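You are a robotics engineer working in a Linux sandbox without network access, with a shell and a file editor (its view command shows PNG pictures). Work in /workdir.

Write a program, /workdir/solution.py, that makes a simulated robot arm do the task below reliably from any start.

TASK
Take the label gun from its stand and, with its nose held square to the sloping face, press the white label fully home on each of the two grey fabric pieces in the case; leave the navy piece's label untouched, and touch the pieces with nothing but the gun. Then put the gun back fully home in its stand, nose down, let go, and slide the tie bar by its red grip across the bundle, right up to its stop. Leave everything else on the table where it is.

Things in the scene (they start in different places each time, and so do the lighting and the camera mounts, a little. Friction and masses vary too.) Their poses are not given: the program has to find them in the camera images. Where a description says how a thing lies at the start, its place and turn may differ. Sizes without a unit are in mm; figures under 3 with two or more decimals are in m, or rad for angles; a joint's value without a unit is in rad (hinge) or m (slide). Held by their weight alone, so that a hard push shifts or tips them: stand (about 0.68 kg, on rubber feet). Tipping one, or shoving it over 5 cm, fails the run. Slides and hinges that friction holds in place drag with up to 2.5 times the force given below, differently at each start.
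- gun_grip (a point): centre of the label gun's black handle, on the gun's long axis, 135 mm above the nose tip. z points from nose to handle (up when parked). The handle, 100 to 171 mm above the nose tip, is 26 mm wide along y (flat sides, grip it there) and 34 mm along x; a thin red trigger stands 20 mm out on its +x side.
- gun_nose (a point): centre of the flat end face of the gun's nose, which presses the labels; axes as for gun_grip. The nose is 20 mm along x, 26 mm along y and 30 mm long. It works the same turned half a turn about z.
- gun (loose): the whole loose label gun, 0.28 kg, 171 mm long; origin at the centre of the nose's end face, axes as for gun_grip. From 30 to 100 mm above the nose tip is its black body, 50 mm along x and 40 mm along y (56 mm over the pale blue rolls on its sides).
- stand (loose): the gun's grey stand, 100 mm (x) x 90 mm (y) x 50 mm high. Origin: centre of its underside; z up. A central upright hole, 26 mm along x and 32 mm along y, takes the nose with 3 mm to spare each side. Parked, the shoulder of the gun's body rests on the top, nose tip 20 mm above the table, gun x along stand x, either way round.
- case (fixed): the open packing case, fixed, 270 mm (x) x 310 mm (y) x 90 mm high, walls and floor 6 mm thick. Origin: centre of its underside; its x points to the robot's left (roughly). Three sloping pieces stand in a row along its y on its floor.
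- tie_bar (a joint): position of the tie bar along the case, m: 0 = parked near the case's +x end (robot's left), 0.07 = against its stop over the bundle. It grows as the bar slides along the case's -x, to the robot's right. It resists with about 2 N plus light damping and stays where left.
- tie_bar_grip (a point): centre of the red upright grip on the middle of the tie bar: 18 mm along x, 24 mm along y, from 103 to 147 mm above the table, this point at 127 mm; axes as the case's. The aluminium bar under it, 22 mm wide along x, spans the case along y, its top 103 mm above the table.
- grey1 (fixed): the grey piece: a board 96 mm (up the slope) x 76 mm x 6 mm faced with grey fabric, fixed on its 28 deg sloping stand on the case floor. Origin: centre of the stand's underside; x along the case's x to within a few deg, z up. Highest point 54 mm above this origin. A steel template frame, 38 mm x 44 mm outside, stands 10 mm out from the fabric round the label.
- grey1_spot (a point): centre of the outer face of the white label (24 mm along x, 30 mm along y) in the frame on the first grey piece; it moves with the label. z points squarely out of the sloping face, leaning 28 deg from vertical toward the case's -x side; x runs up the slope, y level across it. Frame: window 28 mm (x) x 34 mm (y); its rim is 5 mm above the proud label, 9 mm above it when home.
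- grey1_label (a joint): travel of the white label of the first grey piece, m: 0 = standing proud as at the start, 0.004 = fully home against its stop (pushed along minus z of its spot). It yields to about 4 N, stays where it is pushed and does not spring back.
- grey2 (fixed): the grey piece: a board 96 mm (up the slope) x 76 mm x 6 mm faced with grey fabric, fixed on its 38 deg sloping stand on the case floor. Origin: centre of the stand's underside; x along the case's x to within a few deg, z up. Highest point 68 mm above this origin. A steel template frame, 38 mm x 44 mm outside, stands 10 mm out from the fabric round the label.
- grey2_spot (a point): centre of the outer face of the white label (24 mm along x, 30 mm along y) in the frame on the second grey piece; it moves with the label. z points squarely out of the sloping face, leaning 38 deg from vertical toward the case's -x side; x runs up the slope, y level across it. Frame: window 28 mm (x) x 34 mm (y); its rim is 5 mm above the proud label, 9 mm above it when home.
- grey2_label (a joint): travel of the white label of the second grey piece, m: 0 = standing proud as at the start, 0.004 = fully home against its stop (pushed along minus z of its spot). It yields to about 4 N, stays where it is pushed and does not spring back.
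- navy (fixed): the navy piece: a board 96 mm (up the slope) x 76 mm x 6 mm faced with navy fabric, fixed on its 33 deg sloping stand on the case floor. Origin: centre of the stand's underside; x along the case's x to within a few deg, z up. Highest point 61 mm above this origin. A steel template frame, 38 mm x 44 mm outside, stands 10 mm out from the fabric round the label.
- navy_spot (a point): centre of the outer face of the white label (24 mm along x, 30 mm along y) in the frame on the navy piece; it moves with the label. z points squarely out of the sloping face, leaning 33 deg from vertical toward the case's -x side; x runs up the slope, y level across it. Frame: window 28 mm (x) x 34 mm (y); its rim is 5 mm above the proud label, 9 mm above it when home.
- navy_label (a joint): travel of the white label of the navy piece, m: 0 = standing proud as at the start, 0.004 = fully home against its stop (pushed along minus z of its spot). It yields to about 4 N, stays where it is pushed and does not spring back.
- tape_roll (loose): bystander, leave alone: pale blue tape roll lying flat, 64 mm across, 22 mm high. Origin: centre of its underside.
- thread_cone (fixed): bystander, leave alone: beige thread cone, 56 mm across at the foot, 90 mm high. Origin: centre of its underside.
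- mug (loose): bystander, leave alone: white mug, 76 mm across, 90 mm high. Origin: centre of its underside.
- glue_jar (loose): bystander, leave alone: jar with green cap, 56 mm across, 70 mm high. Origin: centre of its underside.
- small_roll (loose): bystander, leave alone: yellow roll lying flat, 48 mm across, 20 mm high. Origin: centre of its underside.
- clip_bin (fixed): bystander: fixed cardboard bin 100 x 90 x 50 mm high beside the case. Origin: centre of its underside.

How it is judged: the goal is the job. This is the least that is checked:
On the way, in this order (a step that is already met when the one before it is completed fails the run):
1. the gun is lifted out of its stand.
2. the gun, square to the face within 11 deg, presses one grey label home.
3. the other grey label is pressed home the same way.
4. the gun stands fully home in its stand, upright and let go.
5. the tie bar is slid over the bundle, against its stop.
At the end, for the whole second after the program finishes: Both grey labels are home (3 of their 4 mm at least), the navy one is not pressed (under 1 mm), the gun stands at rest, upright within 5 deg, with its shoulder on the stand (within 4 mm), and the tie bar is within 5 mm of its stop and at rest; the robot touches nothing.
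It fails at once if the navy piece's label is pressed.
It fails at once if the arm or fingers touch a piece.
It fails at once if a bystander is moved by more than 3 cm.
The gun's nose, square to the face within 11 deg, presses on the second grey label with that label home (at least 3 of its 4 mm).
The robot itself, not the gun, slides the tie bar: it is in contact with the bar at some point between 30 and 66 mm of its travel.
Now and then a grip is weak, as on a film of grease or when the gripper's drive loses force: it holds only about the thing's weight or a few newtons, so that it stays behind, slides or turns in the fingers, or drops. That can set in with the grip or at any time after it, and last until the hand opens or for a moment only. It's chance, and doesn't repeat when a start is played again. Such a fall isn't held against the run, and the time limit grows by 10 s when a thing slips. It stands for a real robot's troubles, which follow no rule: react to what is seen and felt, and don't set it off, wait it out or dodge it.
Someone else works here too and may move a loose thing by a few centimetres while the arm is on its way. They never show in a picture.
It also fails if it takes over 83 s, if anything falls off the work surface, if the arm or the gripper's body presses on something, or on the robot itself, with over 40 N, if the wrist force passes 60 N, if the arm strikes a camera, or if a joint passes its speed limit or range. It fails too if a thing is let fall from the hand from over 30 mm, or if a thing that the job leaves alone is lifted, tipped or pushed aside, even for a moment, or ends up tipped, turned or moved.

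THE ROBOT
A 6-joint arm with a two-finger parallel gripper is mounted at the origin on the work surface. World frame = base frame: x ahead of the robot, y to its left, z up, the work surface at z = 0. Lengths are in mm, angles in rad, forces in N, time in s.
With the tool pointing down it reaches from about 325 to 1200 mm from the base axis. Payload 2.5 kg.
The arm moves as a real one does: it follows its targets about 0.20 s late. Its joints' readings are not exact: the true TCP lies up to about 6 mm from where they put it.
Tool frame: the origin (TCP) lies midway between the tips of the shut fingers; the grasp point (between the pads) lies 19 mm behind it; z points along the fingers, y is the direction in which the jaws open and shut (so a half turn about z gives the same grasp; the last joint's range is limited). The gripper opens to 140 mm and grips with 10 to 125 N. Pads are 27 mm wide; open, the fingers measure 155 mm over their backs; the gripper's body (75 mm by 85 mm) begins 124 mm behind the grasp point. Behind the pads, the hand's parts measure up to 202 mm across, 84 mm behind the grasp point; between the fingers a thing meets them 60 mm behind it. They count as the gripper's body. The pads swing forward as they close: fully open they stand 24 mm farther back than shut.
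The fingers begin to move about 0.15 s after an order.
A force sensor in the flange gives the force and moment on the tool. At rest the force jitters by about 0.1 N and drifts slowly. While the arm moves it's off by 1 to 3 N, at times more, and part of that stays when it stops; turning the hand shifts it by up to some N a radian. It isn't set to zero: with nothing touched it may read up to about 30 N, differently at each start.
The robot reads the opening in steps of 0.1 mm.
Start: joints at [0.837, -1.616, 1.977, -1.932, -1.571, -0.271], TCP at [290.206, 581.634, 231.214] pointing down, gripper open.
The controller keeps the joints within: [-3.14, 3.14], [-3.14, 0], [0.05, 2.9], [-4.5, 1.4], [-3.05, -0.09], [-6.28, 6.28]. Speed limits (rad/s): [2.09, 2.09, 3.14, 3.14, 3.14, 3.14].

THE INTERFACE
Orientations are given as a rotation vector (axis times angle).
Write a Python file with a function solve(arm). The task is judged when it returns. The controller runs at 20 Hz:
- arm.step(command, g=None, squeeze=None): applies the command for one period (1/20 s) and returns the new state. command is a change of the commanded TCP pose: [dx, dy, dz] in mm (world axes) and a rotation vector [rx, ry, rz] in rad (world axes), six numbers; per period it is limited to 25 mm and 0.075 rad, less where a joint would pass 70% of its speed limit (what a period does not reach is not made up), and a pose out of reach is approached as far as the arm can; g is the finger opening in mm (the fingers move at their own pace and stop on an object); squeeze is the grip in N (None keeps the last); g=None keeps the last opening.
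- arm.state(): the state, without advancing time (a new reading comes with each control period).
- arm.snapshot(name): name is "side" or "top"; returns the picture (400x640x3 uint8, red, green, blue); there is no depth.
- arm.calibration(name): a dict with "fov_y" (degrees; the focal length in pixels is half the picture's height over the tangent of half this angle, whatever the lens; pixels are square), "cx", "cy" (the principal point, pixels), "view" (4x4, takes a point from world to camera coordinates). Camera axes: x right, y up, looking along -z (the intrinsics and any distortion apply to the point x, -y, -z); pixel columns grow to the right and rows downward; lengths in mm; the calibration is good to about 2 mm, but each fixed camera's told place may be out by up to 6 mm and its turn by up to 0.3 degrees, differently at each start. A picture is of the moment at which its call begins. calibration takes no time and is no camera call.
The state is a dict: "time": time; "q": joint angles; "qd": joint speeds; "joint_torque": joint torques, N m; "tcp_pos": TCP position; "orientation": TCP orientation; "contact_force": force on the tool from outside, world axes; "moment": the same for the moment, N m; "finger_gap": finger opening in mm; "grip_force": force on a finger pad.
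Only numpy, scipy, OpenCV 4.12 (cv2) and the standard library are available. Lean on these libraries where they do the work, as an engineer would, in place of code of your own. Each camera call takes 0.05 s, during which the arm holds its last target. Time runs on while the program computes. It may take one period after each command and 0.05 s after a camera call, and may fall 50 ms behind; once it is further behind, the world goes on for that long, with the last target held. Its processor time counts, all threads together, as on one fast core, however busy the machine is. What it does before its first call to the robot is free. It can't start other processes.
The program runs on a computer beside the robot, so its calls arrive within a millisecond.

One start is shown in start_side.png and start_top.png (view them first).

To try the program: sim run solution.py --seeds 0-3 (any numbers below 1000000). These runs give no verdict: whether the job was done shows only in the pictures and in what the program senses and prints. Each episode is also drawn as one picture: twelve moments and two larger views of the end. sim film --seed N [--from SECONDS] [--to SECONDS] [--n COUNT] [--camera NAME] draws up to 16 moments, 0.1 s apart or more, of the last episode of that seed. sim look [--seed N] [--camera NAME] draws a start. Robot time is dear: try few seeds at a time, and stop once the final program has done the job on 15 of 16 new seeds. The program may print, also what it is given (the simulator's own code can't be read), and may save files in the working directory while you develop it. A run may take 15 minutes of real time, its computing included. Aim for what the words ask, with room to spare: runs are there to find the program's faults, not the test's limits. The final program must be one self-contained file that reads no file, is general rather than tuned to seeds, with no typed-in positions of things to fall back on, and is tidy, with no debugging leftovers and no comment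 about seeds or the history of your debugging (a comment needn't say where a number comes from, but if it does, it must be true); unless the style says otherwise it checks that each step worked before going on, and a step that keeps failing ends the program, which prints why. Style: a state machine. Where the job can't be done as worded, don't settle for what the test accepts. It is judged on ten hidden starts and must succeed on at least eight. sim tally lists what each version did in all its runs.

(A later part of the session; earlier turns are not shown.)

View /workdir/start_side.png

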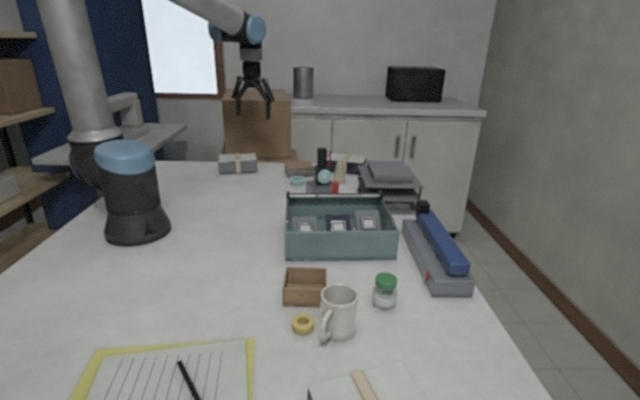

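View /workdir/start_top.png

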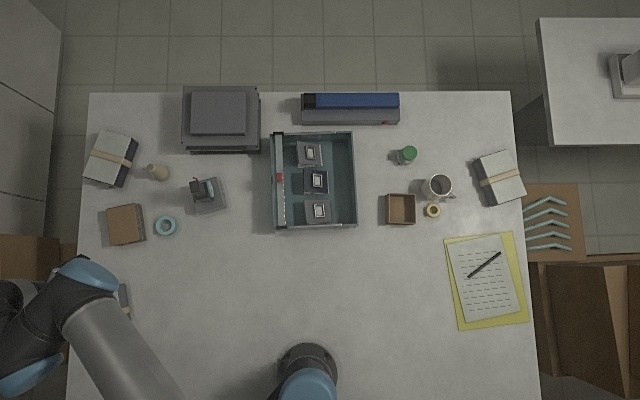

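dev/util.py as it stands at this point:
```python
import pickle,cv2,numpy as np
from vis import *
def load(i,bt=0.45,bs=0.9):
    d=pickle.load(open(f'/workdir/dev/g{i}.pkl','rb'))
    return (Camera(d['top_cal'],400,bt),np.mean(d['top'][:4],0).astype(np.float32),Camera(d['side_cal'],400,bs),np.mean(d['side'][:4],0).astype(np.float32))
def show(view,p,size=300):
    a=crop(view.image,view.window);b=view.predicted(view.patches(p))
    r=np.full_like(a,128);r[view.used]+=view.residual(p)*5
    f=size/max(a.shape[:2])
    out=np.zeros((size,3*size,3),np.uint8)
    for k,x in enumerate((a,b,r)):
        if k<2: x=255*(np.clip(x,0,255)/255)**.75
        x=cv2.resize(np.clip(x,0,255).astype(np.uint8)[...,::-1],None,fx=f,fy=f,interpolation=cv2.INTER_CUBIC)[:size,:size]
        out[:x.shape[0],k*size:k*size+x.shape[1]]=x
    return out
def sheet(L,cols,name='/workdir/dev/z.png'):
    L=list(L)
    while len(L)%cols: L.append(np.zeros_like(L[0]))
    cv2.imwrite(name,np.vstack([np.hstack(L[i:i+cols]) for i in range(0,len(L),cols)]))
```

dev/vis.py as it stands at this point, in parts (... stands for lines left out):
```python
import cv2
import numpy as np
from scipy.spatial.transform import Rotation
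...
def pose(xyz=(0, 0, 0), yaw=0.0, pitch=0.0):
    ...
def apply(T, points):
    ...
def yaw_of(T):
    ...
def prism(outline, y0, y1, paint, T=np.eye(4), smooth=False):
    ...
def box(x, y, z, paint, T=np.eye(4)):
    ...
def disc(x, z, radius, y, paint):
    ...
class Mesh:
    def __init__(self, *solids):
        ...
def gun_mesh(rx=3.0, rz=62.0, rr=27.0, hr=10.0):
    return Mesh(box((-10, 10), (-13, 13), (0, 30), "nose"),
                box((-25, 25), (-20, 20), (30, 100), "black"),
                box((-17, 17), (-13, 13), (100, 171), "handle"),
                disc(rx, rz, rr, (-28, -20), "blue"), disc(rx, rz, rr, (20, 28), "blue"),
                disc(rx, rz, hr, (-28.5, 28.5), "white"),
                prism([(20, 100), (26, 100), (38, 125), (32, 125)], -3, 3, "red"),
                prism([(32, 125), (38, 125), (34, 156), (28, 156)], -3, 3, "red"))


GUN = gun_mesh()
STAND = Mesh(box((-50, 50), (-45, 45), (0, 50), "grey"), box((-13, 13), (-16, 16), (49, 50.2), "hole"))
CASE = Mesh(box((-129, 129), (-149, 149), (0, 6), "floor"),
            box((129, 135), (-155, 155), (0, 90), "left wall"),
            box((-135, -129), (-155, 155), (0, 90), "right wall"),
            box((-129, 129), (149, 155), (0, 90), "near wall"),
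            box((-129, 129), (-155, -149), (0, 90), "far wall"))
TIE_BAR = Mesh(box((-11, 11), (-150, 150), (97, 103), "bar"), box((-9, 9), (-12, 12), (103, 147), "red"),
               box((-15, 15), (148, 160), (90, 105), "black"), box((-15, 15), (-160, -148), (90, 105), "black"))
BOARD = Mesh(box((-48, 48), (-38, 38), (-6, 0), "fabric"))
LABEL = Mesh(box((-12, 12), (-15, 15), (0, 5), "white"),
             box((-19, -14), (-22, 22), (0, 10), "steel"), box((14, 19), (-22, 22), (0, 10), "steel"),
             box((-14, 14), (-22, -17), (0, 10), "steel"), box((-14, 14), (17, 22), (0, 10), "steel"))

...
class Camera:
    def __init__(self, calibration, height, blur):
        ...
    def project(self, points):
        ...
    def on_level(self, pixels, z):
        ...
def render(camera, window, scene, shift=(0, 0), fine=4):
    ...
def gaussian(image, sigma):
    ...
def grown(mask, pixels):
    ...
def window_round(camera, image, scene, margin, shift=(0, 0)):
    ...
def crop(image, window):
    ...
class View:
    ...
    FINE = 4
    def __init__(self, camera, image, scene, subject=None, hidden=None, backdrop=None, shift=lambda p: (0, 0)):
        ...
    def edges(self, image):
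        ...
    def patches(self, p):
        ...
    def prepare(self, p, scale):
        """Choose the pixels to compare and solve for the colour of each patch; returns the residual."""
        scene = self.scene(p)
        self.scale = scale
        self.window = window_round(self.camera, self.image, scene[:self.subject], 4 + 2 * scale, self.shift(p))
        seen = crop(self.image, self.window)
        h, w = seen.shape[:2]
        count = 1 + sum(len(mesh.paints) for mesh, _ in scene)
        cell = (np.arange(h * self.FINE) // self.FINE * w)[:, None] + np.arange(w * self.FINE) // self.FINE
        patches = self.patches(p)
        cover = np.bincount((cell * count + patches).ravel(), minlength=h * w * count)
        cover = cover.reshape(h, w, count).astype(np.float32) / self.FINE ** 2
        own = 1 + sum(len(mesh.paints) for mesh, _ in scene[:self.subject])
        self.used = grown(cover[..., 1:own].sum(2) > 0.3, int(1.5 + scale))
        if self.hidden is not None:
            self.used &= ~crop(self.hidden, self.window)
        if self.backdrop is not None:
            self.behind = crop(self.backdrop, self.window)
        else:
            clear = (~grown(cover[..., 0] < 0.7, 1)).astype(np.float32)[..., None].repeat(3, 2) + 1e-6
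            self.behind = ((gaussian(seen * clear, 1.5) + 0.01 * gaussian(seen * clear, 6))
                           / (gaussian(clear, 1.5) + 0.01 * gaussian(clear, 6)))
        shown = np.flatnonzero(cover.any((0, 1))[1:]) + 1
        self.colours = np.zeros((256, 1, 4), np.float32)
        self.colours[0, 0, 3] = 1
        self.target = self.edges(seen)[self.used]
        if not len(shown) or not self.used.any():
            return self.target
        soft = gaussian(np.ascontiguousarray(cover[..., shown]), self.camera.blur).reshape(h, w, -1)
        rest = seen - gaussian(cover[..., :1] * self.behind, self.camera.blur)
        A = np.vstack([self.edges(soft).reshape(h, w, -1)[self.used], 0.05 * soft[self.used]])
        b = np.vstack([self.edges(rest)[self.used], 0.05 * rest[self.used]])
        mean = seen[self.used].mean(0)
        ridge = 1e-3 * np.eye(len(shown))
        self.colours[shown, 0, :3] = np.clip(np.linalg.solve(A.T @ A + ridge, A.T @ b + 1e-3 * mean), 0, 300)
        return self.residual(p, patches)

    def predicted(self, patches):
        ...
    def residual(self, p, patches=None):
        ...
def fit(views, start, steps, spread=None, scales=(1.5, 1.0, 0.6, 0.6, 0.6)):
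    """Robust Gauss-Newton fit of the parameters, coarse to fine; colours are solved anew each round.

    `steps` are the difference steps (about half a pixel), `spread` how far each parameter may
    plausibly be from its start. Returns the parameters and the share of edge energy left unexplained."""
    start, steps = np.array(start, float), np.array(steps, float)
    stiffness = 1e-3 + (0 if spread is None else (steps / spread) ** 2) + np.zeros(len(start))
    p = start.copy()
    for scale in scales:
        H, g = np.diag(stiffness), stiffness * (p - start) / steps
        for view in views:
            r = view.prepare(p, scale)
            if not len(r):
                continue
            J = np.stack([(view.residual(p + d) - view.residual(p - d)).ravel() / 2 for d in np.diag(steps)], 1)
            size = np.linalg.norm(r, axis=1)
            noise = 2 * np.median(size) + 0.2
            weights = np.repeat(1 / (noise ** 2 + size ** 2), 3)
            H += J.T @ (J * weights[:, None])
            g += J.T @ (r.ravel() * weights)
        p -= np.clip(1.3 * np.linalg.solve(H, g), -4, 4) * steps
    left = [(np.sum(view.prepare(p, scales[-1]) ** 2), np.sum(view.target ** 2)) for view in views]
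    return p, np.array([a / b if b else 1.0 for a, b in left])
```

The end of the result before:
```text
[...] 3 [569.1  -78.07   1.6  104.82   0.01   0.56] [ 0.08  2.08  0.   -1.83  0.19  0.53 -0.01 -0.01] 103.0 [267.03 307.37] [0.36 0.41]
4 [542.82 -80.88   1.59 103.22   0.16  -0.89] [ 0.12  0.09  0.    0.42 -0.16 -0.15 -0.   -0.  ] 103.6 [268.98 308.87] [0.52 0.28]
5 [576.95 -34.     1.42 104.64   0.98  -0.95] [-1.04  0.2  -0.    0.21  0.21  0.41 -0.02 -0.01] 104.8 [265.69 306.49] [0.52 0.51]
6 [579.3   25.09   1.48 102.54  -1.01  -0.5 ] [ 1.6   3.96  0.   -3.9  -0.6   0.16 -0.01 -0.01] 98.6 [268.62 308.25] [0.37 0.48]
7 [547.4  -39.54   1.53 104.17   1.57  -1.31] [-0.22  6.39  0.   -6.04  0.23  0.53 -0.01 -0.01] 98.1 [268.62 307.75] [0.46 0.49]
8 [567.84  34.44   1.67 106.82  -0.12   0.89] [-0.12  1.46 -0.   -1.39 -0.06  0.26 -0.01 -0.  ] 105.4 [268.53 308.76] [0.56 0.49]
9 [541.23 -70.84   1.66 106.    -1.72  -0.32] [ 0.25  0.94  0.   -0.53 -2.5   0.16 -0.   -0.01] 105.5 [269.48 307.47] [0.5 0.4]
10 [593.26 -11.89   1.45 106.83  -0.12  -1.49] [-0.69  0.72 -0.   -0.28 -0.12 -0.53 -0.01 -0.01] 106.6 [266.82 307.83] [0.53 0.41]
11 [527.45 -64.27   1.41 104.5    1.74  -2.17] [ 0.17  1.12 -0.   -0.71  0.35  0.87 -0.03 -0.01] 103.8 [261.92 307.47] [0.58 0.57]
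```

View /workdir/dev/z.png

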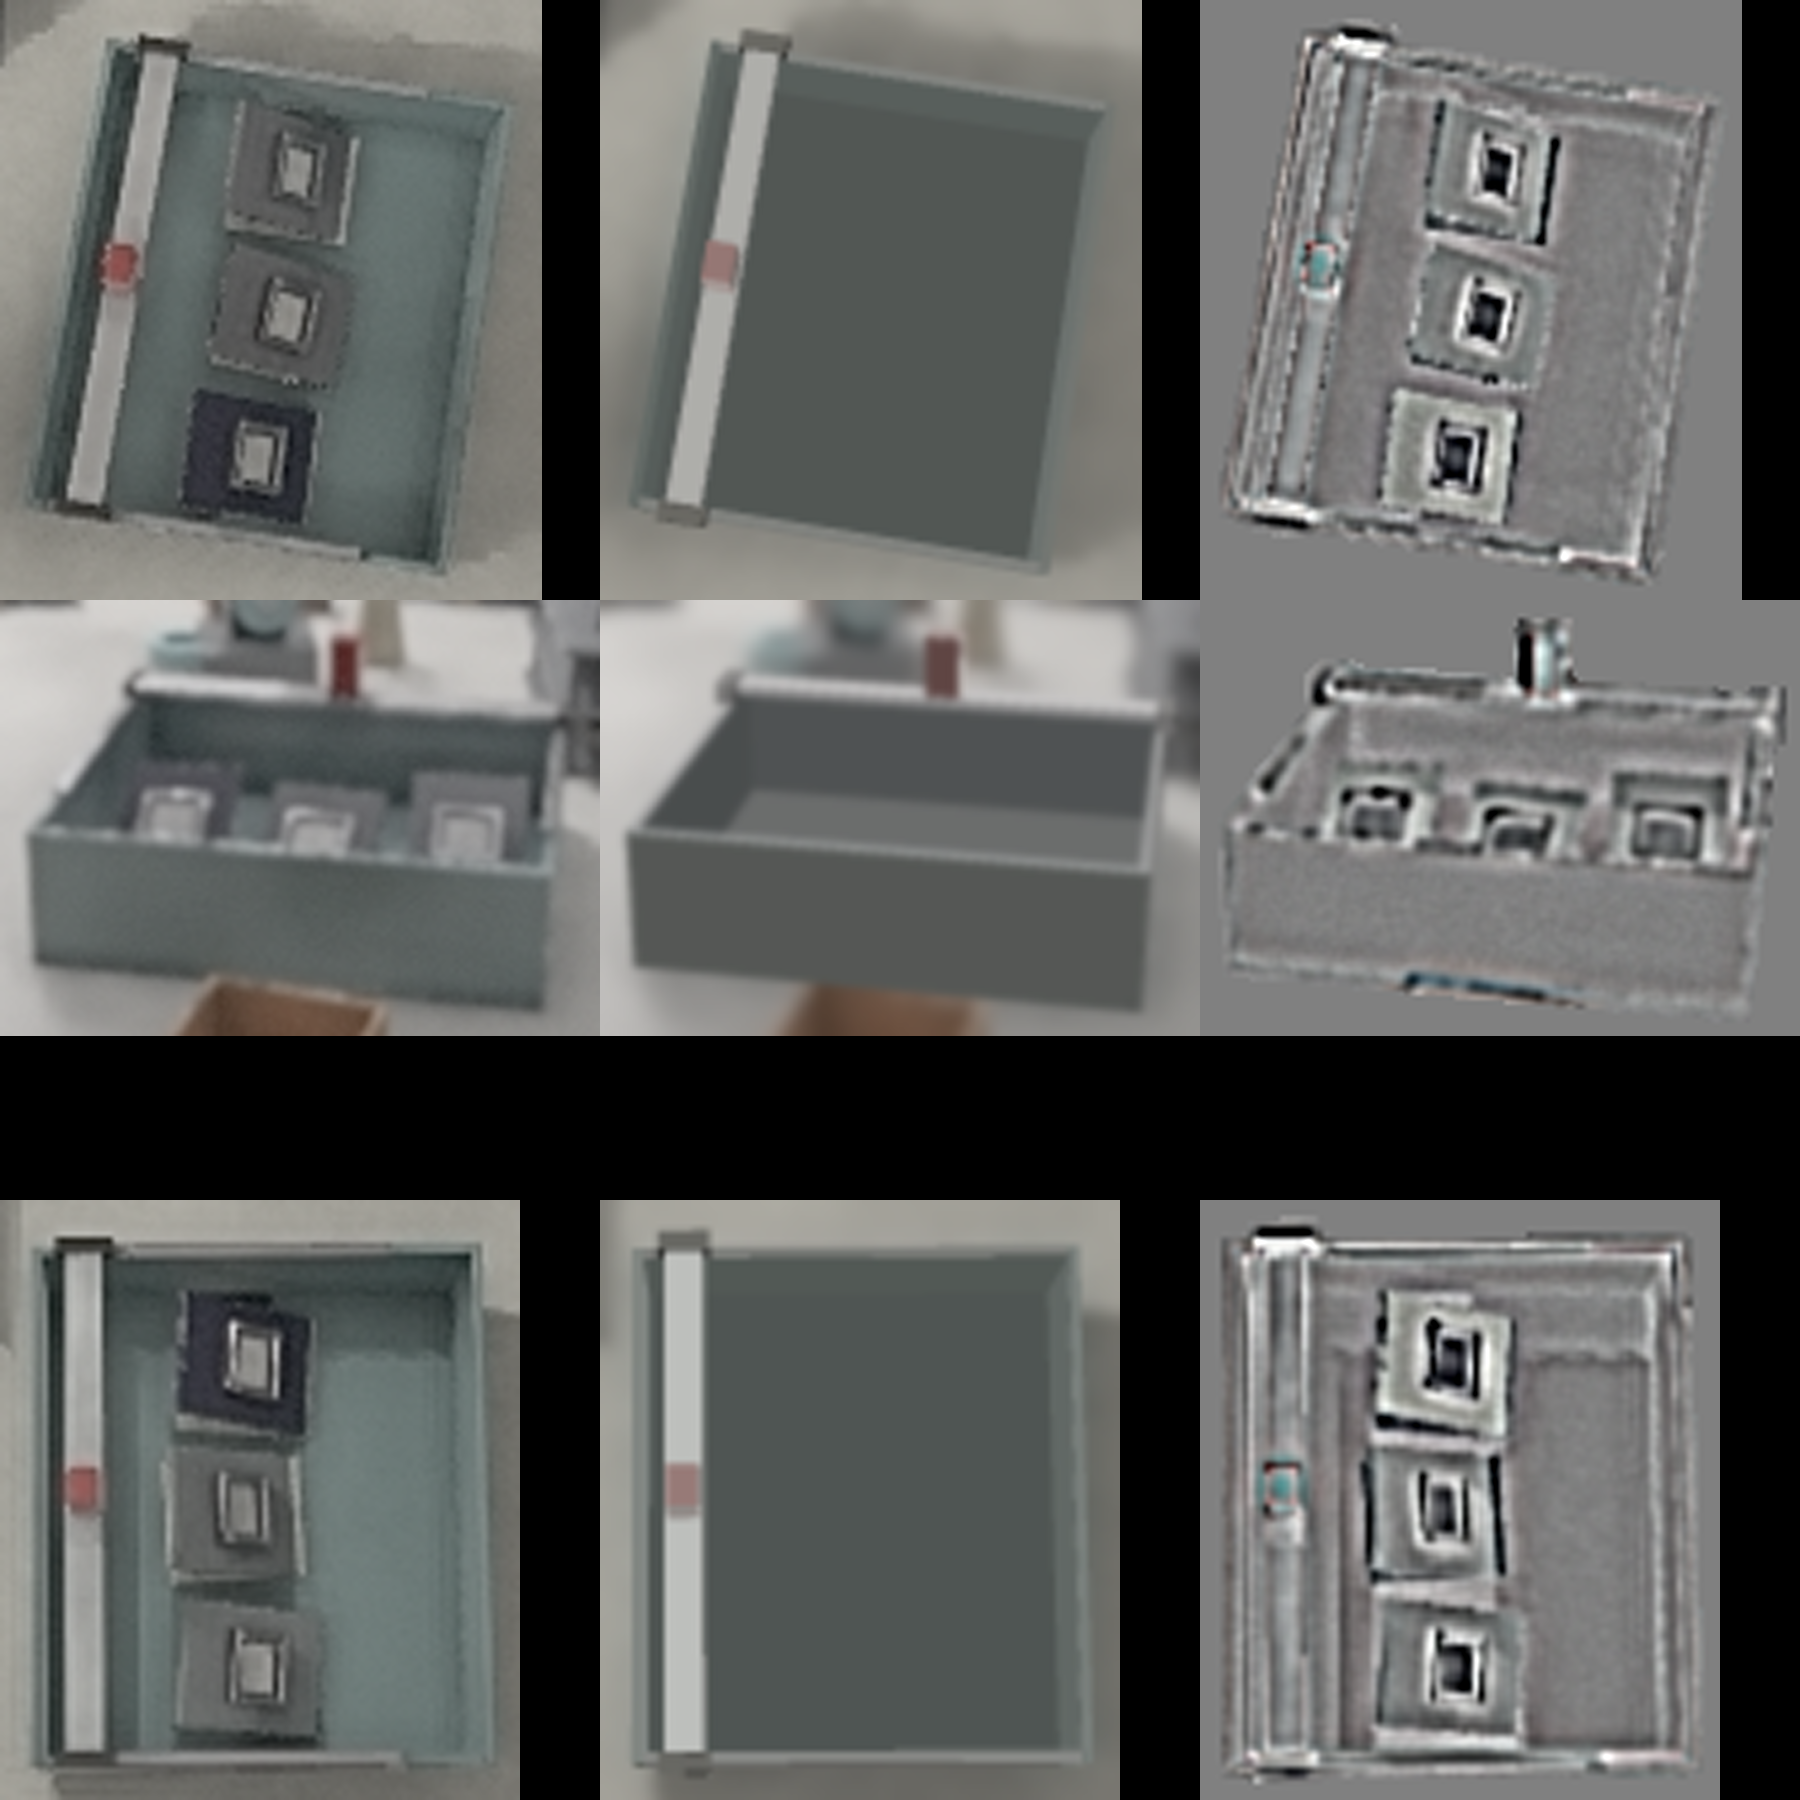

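```bash
cd /workdir/dev; python3 - <<'E'
s=open('vis.py').read()
s=s.replace('''        self.colours[shown, 0, :3] = np.clip(np.linalg.solve(A.T @ A + ridge, A.T @ b + 1e-3 * mean), 0, 300)
''','''        self.colours[shown, 0, :3] = np.clip(np.linalg.solve(A.T @ A + ridge, A.T @ b + 1e-3 * mean), 0, 300)
        self.basis = A[:len(self.target)]
''')
s=s.replace("        if not len(shown) or not self.used.any():\n            return self.target\n","        if not len(shown) or not self.used.any():\n            return self.target[:0]\n")
a=s.index("            J = np.stack(");b=s.index("        p -= np.clip(")
s=s[:a]+'''            J = np.stack([(view.residual(p + d) - view.residual(p - d)) / 2 for d in np.diag(steps)], 2)
            size = np.sum(r ** 2, 1)
            noise = np.average(size, weights=np.sqrt(np.sum(J ** 2, (1, 2))) + 1e-6) + 0.1
            root = (noise + size)[:, None] ** -0.5
            # What a change of colours could explain says nothing about the parameters.
            B = view.basis * root
            both = np.dstack([J, r]).reshape(len(r), -1) * root
            both -= B @ np.linalg.solve(B.T @ B + 0.02 / noise * np.eye(B.shape[1]), B.T @ both)
            J, r = np.split(both.reshape(3 * len(r), -1), [-1], axis=1)
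            H += J.T @ J
            g += J.T @ r[:, 0]
'''+s[b:]
s=s.replace("np.clip(1.3 * np.linalg.solve(H, g)","np.clip(np.linalg.solve(H, g)")
s=s.replace('''(0, 90), "far wall"))''','''(0, 90), "far wall"),
            box((-72, 125), (149, 155), (90, 93), "near rail"), box((-72, 125), (-155, -149), (90, 93), "far rail"))''')
s=s.replace('box((-15, 15), (148, 160), (90, 105), "black"), box((-15, 15), (-160, -148), (90, 105), "black")','box((-16, 16), (148, 157), (90, 104), "black"), box((-16, 16), (-157, -148), (90, 104), "black")')
open('vis.py','w').write(s)
E
cat > t3.py <<'E'
from util import *
import time
np.set_printoptions(precision=2,suppress=True,linewidth=170)
res=pickle.load(open('case.pkl','rb'));L=[];out={}
PLATE=Mesh(box((-1,1),(-38,38),(6,9),'plate'))
def piece(x,y,yaw,sl,a,b,h=0,pl=43):
    F=pose((x,y,15+48*np.sin(sl)),yaw,-sl)
    return [(LABEL,F@pose((a,b,h))),(BOARD,F),(PLATE,pose((x,y,0),yaw)@np.diag([pl,1,1,1]))]
for i in range(12):
    ct,it,cs,is_=load(i)
    sc=lambda p:[(CASE,pose((p[0],p[1],0),p[2])),(TIE_BAR,pose((p[0],p[1],0),p[2])@pose((p[3],0,0)))]
    vs=[View(ct,it,sc),View(cs,is_,sc,shift=lambda p:p[4:6])]
    c,e=fit(vs,res[i],[1.5,1.5,.01,1.5,.5,.5],scales=(1.5,1,.6,.6));print(i,c,c-res[i])
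    C=pose((c[0],c[1],0),c[2])
    gx,gy=np.meshgrid(np.arange(-90,90,1.),np.arange(-140,140,1.))
    P=apply(C,np.dstack([gx,gy,gx*0+45]));uv=ct.project(P).astype(np.float32)
    rect=cv2.remap(it.mean(2),uv[...,0],uv[...,1],cv2.INTER_LINEAR)
    resp=cv2.blur(rect,(19,27))-cv2.blur(rect,(55,60))
    out[i]=(c,[])
    for k in range(3):
        j=np.unravel_index(resp.argmax(),resp.shape);resp[np.abs(gy-gy[j])<55]=-99
        best=[]
        for sl in (28,33,38):
            s=lambda p:piece(p[0],p[1],p[2],np.radians(sl),p[3],p[4],0,p[5])+sc(c)
            vs=[View(ct,it,s,3),View(cs,is_,s,2,shift=lambda p:c[4:6])]
            x0=P[j][:2]+3*C[:2,0]
            p,e=fit(vs,[*x0,c[2],0,0,43],[1.5,1.5,.03,1.5,1.5,1.5]);best.append((e[1],sl,p,e,[show(v,p) for v in vs]))
        _,sl,p,e,im=min(best,key=lambda b:b[0])
        print('   ',sl,apply(np.linalg.inv(C),[*p[:2],0])[:2],np.degrees(p[2]-c[2]).round(1),p[3:],np.array([b[3] for b in best]).T.ravel())
        out[i][1].append((sl,p))
        if i in(0,4):L+=im
sheet(L,2);pickle.dump(out,open('pieces.pkl','wb'))
E
OMP_NUM_THREADS=1 python3 t3.py
```

View /workdir/dev/z.png

```text
0 [544.73 -40.97   1.4   99.39  -1.45  -0.22] [ 0.99  1.28  0.   -1.18 -0.72 -0.02]
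    33 [ 2.38 99.27] 1.7 [-1.82  0.16 46.35] [0.24 0.2  0.23 0.27 0.22 0.4 ]
    28 [-2.92  1.78] -3.6 [-2.59 -0.16 39.05] [0.29 0.31 0.34 0.23 0.46 0.54]
    33 [  7.4  -94.71] 0.9 [-2.18 -0.8  45.34] [0.47 0.34 0.32 0.39 0.19 0.2 ]
1 [522.27  85.41   1.72 100.06   1.97   2.5 ] [-0.8   3.36  0.   -3.57  0.2   0.52]
    33 [ 8.48 96.43] -2.3 [-0.77 -0.02 45.5 ] [0.31 0.25 0.28 0.22 0.14 0.24]
    28 [-1.58  1.01] 0.6 [-0.89 -0.13 40.94] [0.38 0.39 0.48 0.17 0.44 0.61]
    38 [ -0.85 -96.32] 2.7 [ 0.71  0.02 41.25] [0.37 0.35 0.27 0.53 0.44 0.17]
2 [581.18   1.34   1.43 108.33  -1.27  -0.65] [-0.2   0.04 -0.    0.78 -0.37 -0.31]
    33 [3.82 2.95] -3.6 [-1.4  -1.33 41.68] [0.32 0.3  0.3  0.29 0.23 0.26]
    28 [  5.37 -95.77] -1.8 [ 1.92 -0.29 41.74] [0.44 0.52 0.56 0.31 0.4  0.54]
    33 [17.27 95.4 ] -0.5 [-1.93 -0.22 47.74] [0.6  0.63 0.58 0.3  0.18 0.18]
3 [569.02 -76.97   1.6  103.72   0.01   0.8 ] [-0.08  1.1  -0.   -1.09 -0.    0.25]
    33 [  6.08 -92.93] -3.4 [-1.26 -1.47 50.71] [0.43 0.47 0.43 0.32 0.24 0.35]
    28 [ 2.39 94.28] -3.3 [-1.86 -0.86 43.32] [0.49 0.32 0.39 0.24 0.62 0.61]
    38 [13.35 -1.8 ] 2.1 [-2.72  0.55 45.66] [0.62 0.55 0.54 0.42 0.25 0.19]
4 [543.07 -81.08   1.59 103.67  -0.02  -1.08] [ 0.25 -0.21  0.    0.45 -0.18 -0.19]
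    33 [ -5.07 -95.53] 1.5 [-0.82  0.54 42.61] [0.3  0.2  0.29 0.23 0.21 0.25]
    28 [ 7.69 -0.03] 1.1 [-1.12  1.34 41.56] [0.43 0.39 0.41 0.18 0.57 0.6 ]
    38 [ 7.68 97.58] 3.2 [ 0.64 -0.58 41.77] [0.41 0.35 0.27 0.33 0.24 0.21]
5 [577.68 -33.62   1.42 103.89   1.01  -0.77] [ 0.73  0.38  0.   -0.75  0.03  0.18]
    28 [19.83  2.96] -0.4 [-3.33  0.59 48.12] [0.38 0.37 0.42 0.1  0.12 0.29]
    28 [ 17.56 -93.63] 1.1 [-2.26 -1.42 37.37] [0.26 0.25 0.3  0.39 0.78 0.72]
    33 [ 7.63 96.32] 0.0 [-2.37 -0.23 44.13] [0.3  0.24 0.22 0.52 0.27 0.47]
6 [580.22  28.7    1.48  98.66  -1.31  -0.49] [ 0.93  3.61 -0.   -3.88 -0.3   0.02]
    33 [  6.97 -94.89] 1.1 [ 0.97  0.17 43.55] [0.36 0.32 0.42 0.27 0.21 0.27]
    28 [-7.75 -0.25] -1.5 [-0.16  1.54 41.49] [0.47 0.49 0.47 0.1  0.52 0.68]
    38 [ 0.01 94.2 ] -3.2 [-0.13  0.61 42.41] [0.38 0.37 0.34 0.53 0.33 0.17]
7 [547.73 -33.88   1.53  98.76   1.75  -0.98] [ 0.33  5.66  0.   -5.41  0.17  0.33]
    33 [-7.43 -3.59] -1.9 [-0.54  2.26 45.83] [0.28 0.27 0.24 0.81 0.79 0.84]
    38 [ 1.76 92.92] 1.8 [-0.48  0.15 42.48] [0.47 0.27 0.23 0.55 0.36 0.3 ]
    28 [ -6.7  -92.66] 2.4 [ 0.76  0.32 46.18] [0.31 0.29 0.38 0.18 0.58 0.6 ]
8 [568.17  35.64   1.67 105.64  -0.31   1.05] [ 0.33  1.2  -0.   -1.18 -0.19  0.17]
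    33 [-5.62 95.42] 1.0 [-1.35 -0.12 46.52] [0.27 0.2  0.33 0.17 0.09 0.11]
    38 [  4.18 -93.19] -3.6 [-2.07 -0.93 44.69] [0.41 0.31 0.29 0.28 0.22 0.13]
    28 [-7.08  1.13] 2.6 [-1.24 -0.67 55.42] [0.27 0.27 0.3  0.15 0.46 0.72]
9 [541.95 -70.8    1.66 106.12  -4.13  -0.26] [ 0.72  0.04  0.    0.13 -2.41  0.06]
    33 [15.43 97.89] 3.4 [-1.23 -0.85 35.76] [0.28 0.27 0.29 0.74 0.67 0.69]
    28 [12.29  1.64] -0.3 [-1.56  1.71 40.55] [0.29 0.31 0.39 0.27 0.55 0.63]
    38 [  8.27 -95.8 ] 3.0 [-1.96  0.51 41.54] [0.4  0.37 0.33 0.3  0.23 0.14]
10 [593.35 -11.49   1.45 106.51  -0.19  -2.12] [ 0.09  0.4   0.   -0.32 -0.07 -0.63]
    33 [-2.2  95.01] -1.0 [-1.43 -0.43 44.67] [0.34 0.26 0.39 0.23 0.15 0.21]
    28 [  6.85 -95.48] -1.5 [-0.17  0.13 41.1 ] [0.22 0.19 0.21 0.4  0.59 0.63]
    38 [9.1  0.33] -0.3 [-0.74 -0.72 41.85] [0.49 0.3  0.25 0.33 0.22 0.17]
11 [528.98 -61.28   1.41 101.48   2.15  -1.59] [ 1.53  3.   -0.   -3.01  0.4   0.57]
    33 [-3.95  0.59] 2.1 [-2.44  0.79 46.45] [0.39 0.28 0.44 0.15 0.12 0.14]
    28 [ 4.96 95.68] 3.2 [-1.34  0.09 48.3 ] [0.27 0.27 0.32 0.65 0.85 0.85]
    38 [  0.94 -91.28] -1.2 [-1.15 -1.53 42.71] [0.32 0.28 0.35 0.46 0.26 0.17]
```

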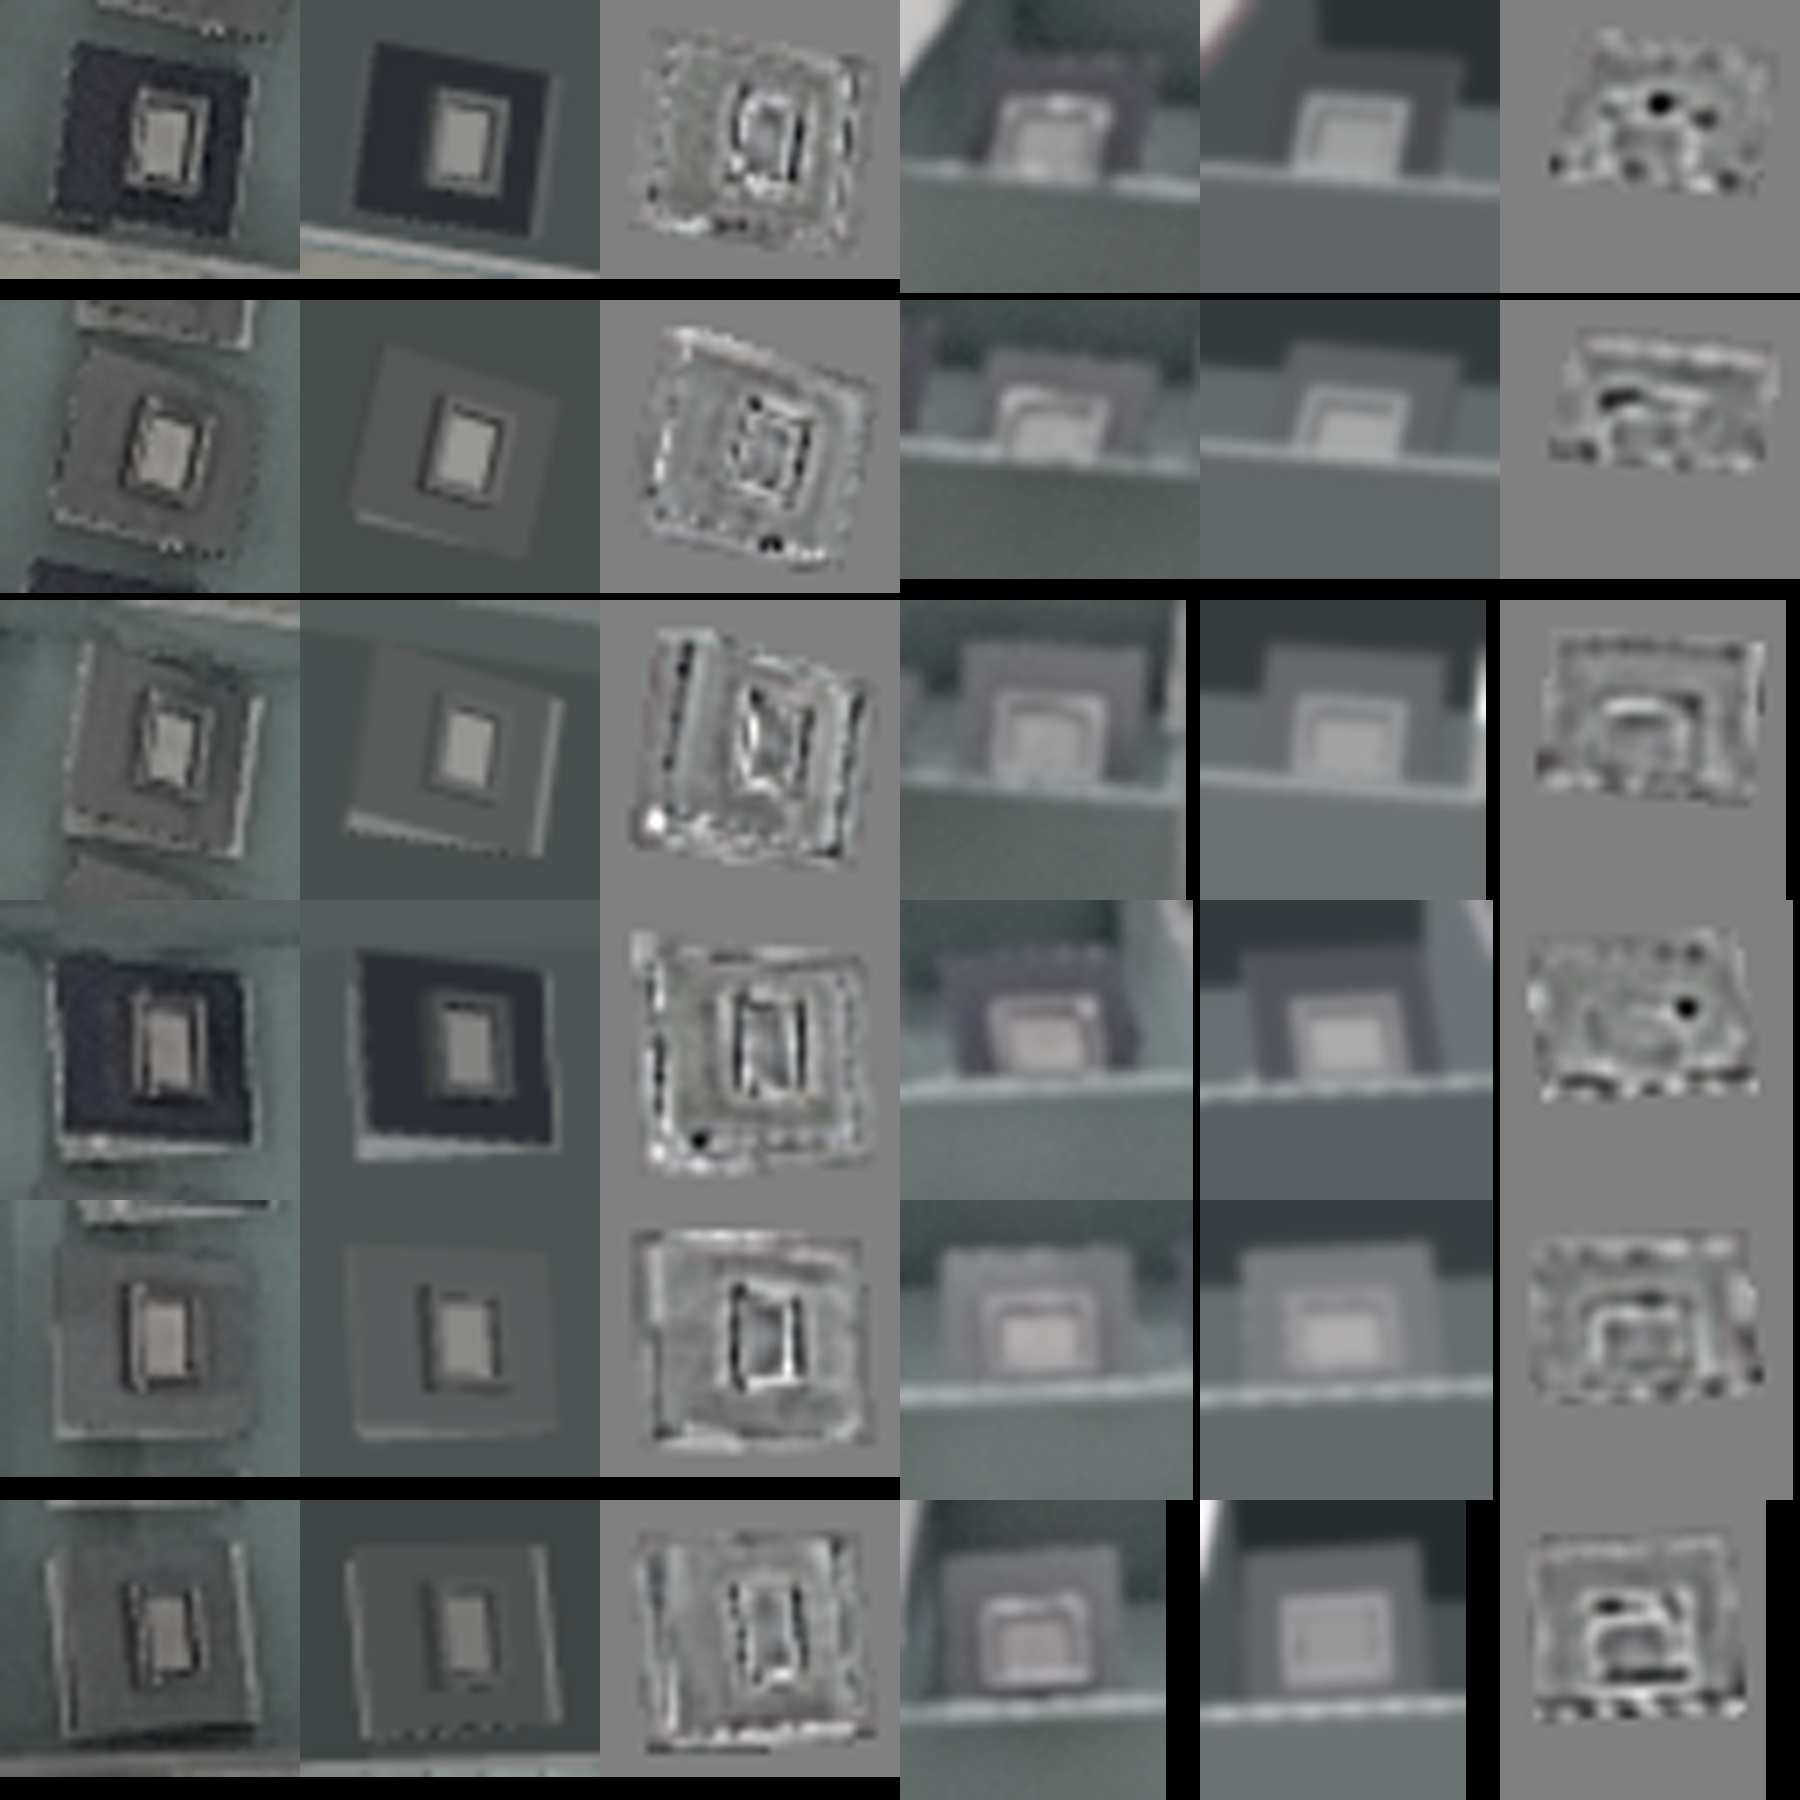

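```bash
cd /workdir/dev; cat >> vis.py <<'E'


PAINT = {"black": (0.3, 0.3, 0.3), "handle": (0.3, 0.3, 0.3), "nose": (0.6, 0.6, 0.6), "blue": (0.6, 0.8, 0.85), "white": (0.9, 0.9, 0.9),
         "red": (0.6, 0.2, 0.2), "grey": (0.55, 0.57, 0.6), "hole": (0.3, 0.3, 0.3)}


def search(camera, image, scene, reach):
    """Slide a rough rendering of the scene over the white-balanced picture by up to `reach` pixels.

    Returns the best correlation and the pixel shift that gives it."""
    window = window_round(camera, image, scene, 3)
    colours = np.float32([(1, 1, 1)] + [PAINT[paint] for mesh, _ in scene for paint in mesh.paints])
    template = cv2.resize(colours[render(camera, window, scene, fine=2)], None, fx=0.5, fy=0.5, interpolation=cv2.INTER_AREA)
    u0, v0 = max(window[0] - reach, 0), max(window[1] - reach, 0)
    area = image[v0:window[3] + reach, u0:window[2] + reach]
    boost = np.float32(4 * np.eye(3) - 1)
    _, score, _, (u, v) = cv2.minMaxLoc(cv2.matchTemplate(area @ boost, template @ boost, cv2.TM_CCOEFF_NORMED))
    return score, np.array([u + u0 - window[0], v + v0 - window[1]])
E
cat > t4.py <<'E'
from util import *
import time
np.set_printoptions(precision=2,suppress=True,linewidth=170)
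L=[];out={}
for i in range(12):
    ct,it,cs,is_=load(i);t=time.time()
    table=np.median(it[130:330,120:500].reshape(-1,3),0)
    n=gaussian(it,0.7)/table
    r,g,b=n.transpose(2,0,1)
    teal=((g+b)/2>1.13*r)&(g>0.9*b)&(g<1.12*b)
    k,lab,st,ce=cv2.connectedComponentsWithStats(teal.astype(np.uint8))
    C=[]
    park=lambda x,y,a:[(GUN,pose((x,y,20),a)),(STAND,pose((x,y,0),a))]
    for j in range(1,k):
        P=ct.on_level(ce[j],90)
        if 8<st[j,4]<300 and 300<np.hypot(*P[:2])<1000 and P[0]>250:
            c=[]
            for a in np.radians(np.arange(0,360,15)):
                s,d=search(ct,n,park(*P[:2],a),12);c.append((s,*ct.on_level(ce[j]+d,90)[:2],a))
            c.sort(reverse=True);C.append(c[0])
    C.sort(reverse=True);print(i,np.array(C)[:,0],np.array(C[0]),time.time()-t)
    sc=lambda p:[(gun_mesh(*p[8:]),pose((p[0],p[1],20),p[2])),(STAND,pose((p[0]+p[3],p[1]+p[4],0),p[2]+p[5]))]
    vs=[View(ct,it,sc),View(cs,is_,sc,1,shift=lambda p:p[6:8])]
    p,e=fit(vs,[*C[0][1:],0,0,0,0,0,3,62,27,10],[1.5,1.5,.04,1.5,1.5,.04,.5,.5,1,1,1,1],scales=(2,1.5,1,1,.6,.6,.6))
    print('    ',p,e);out[i]=p
    if i in(0,1,3,6,8,11):L+=[show(v,p) for v in vs]
sheet(L,2);pickle.dump(out,open('gun.pkl','wb'))
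E
OMP_NUM_THREADS=1 python3 t4.py
```

View /workdir/dev/z.png

```text
0 [0.73 0.34 0.24 0.17] [  0.73 486.69 339.79   0.26] 0.2634298801422119
     [488.89 340.56   0.16   1.45   0.54  -0.01  -1.88   0.16   6.64  68.56  26.43  10.93] [0.25 0.2 ]
1 [0.76 0.36 0.29] [  0.76 474.09 341.5    0.  ] 0.19002223014831543
     [472.09 341.67  -0.04  -0.62   1.16  -0.02   2.14   1.35   3.18  66.81  25.29  13.37] [0.29 0.33]
2 [0.75 0.52 0.42 0.38 0.34 0.33 0.32 0.29] [  0.75 509.98 345.81   1.05] 0.48583292961120605
     [509.02 347.3    1.07  -2.3  -13.55   0.16  -0.13  -1.04   4.51  65.28  27.94  13.22] [0.71 0.35]
3 [0.71 0.43 0.34 0.32 0.31 0.3  0.29 0.29 0.28 0.25 0.19] [  0.71 545.71 245.06   1.05] 0.707643985748291
     [543.72 243.72   1.18  -4.98   0.15  -0.11  -0.55   2.23   7.27  61.66  27.48  14.51] [0.72 0.63]
4 [0.76 0.44 0.42 0.42] [  0.76 458.24 240.01   0.26] 0.2787168025970459
     [462.77 242.07   0.12  -0.35   1.24  -0.02  -1.21  -0.85   7.57  65.99  25.77  13.93] [0.27 0.15]
5 [0.86 0.33 0.27 0.26 0.26 0.24 0.24 0.23 0.21 0.19] [  0.86 548.17 303.12   6.02] 0.6918282508850098
     [546.8  301.53   6.09   0.22   0.43  -0.01   0.1   -0.13   4.46  68.8   26.4   19.19] [0.29 0.13]
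6 [0.79 0.34 0.3  0.25 0.25 0.25 0.24 0.23 0.23] [  0.79 550.44 315.03   0.26] 0.5697536468505859
     [551.59 314.88   0.24   1.59   0.58  -0.04  -1.34  -0.36  10.65  68.14  26.35  13.61] [0.26 0.2 ]
7 [0.8  0.37 0.35 0.34 0.26 0.17] [   0.8   554.48 -321.64    6.02] 0.3760819435119629
     [ 552.32 -319.46    6.14   -0.75   -0.65    0.05    1.29   -0.88    2.35   68.97   25.1    16.75] [0.27 0.32]
8 [0.74 0.36 0.34 0.26 0.25 0.25 0.19] [   0.74  571.59 -319.04    4.45] 0.44525933265686035
     [ 570.49 -322.83    4.42    0.26    0.73   -0.04    0.78   -1.49   -2.31   65.51   28.64   17.48] [0.65 0.7 ]
9 [0.7  0.45 0.38 0.28 0.26 0.25 0.22 0.2 ] [   0.7   492.39 -329.94    0.26] 0.527935266494751
     [ 492.75 -329.98    0.23   -1.01    3.32    0.02   -4.48    0.93    6.55   66.56   25.86   12.64] [0.27 0.25]
10 [0.71 0.37 0.36 0.29 0.27 0.24 0.16 0.13] [  0.71 513.17 375.57   3.4 ] 0.5155634880065918
     [509.19 374.49   3.39  -0.38   0.19  -0.07   0.55  -0.85  -1.06  66.79  25.89  15.4 ] [0.4  0.56]
11 [0.73 0.42 0.3  0.25 0.25 0.24 0.2  0.09] [   0.73  465.38 -337.19    3.93] 0.5157930850982666
     [ 465.27 -336.93    4.01    4.37   -5.21    0.04   -3.41    1.32    3.37   58.99   16.86    6.42] [0.76 0.68]
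```

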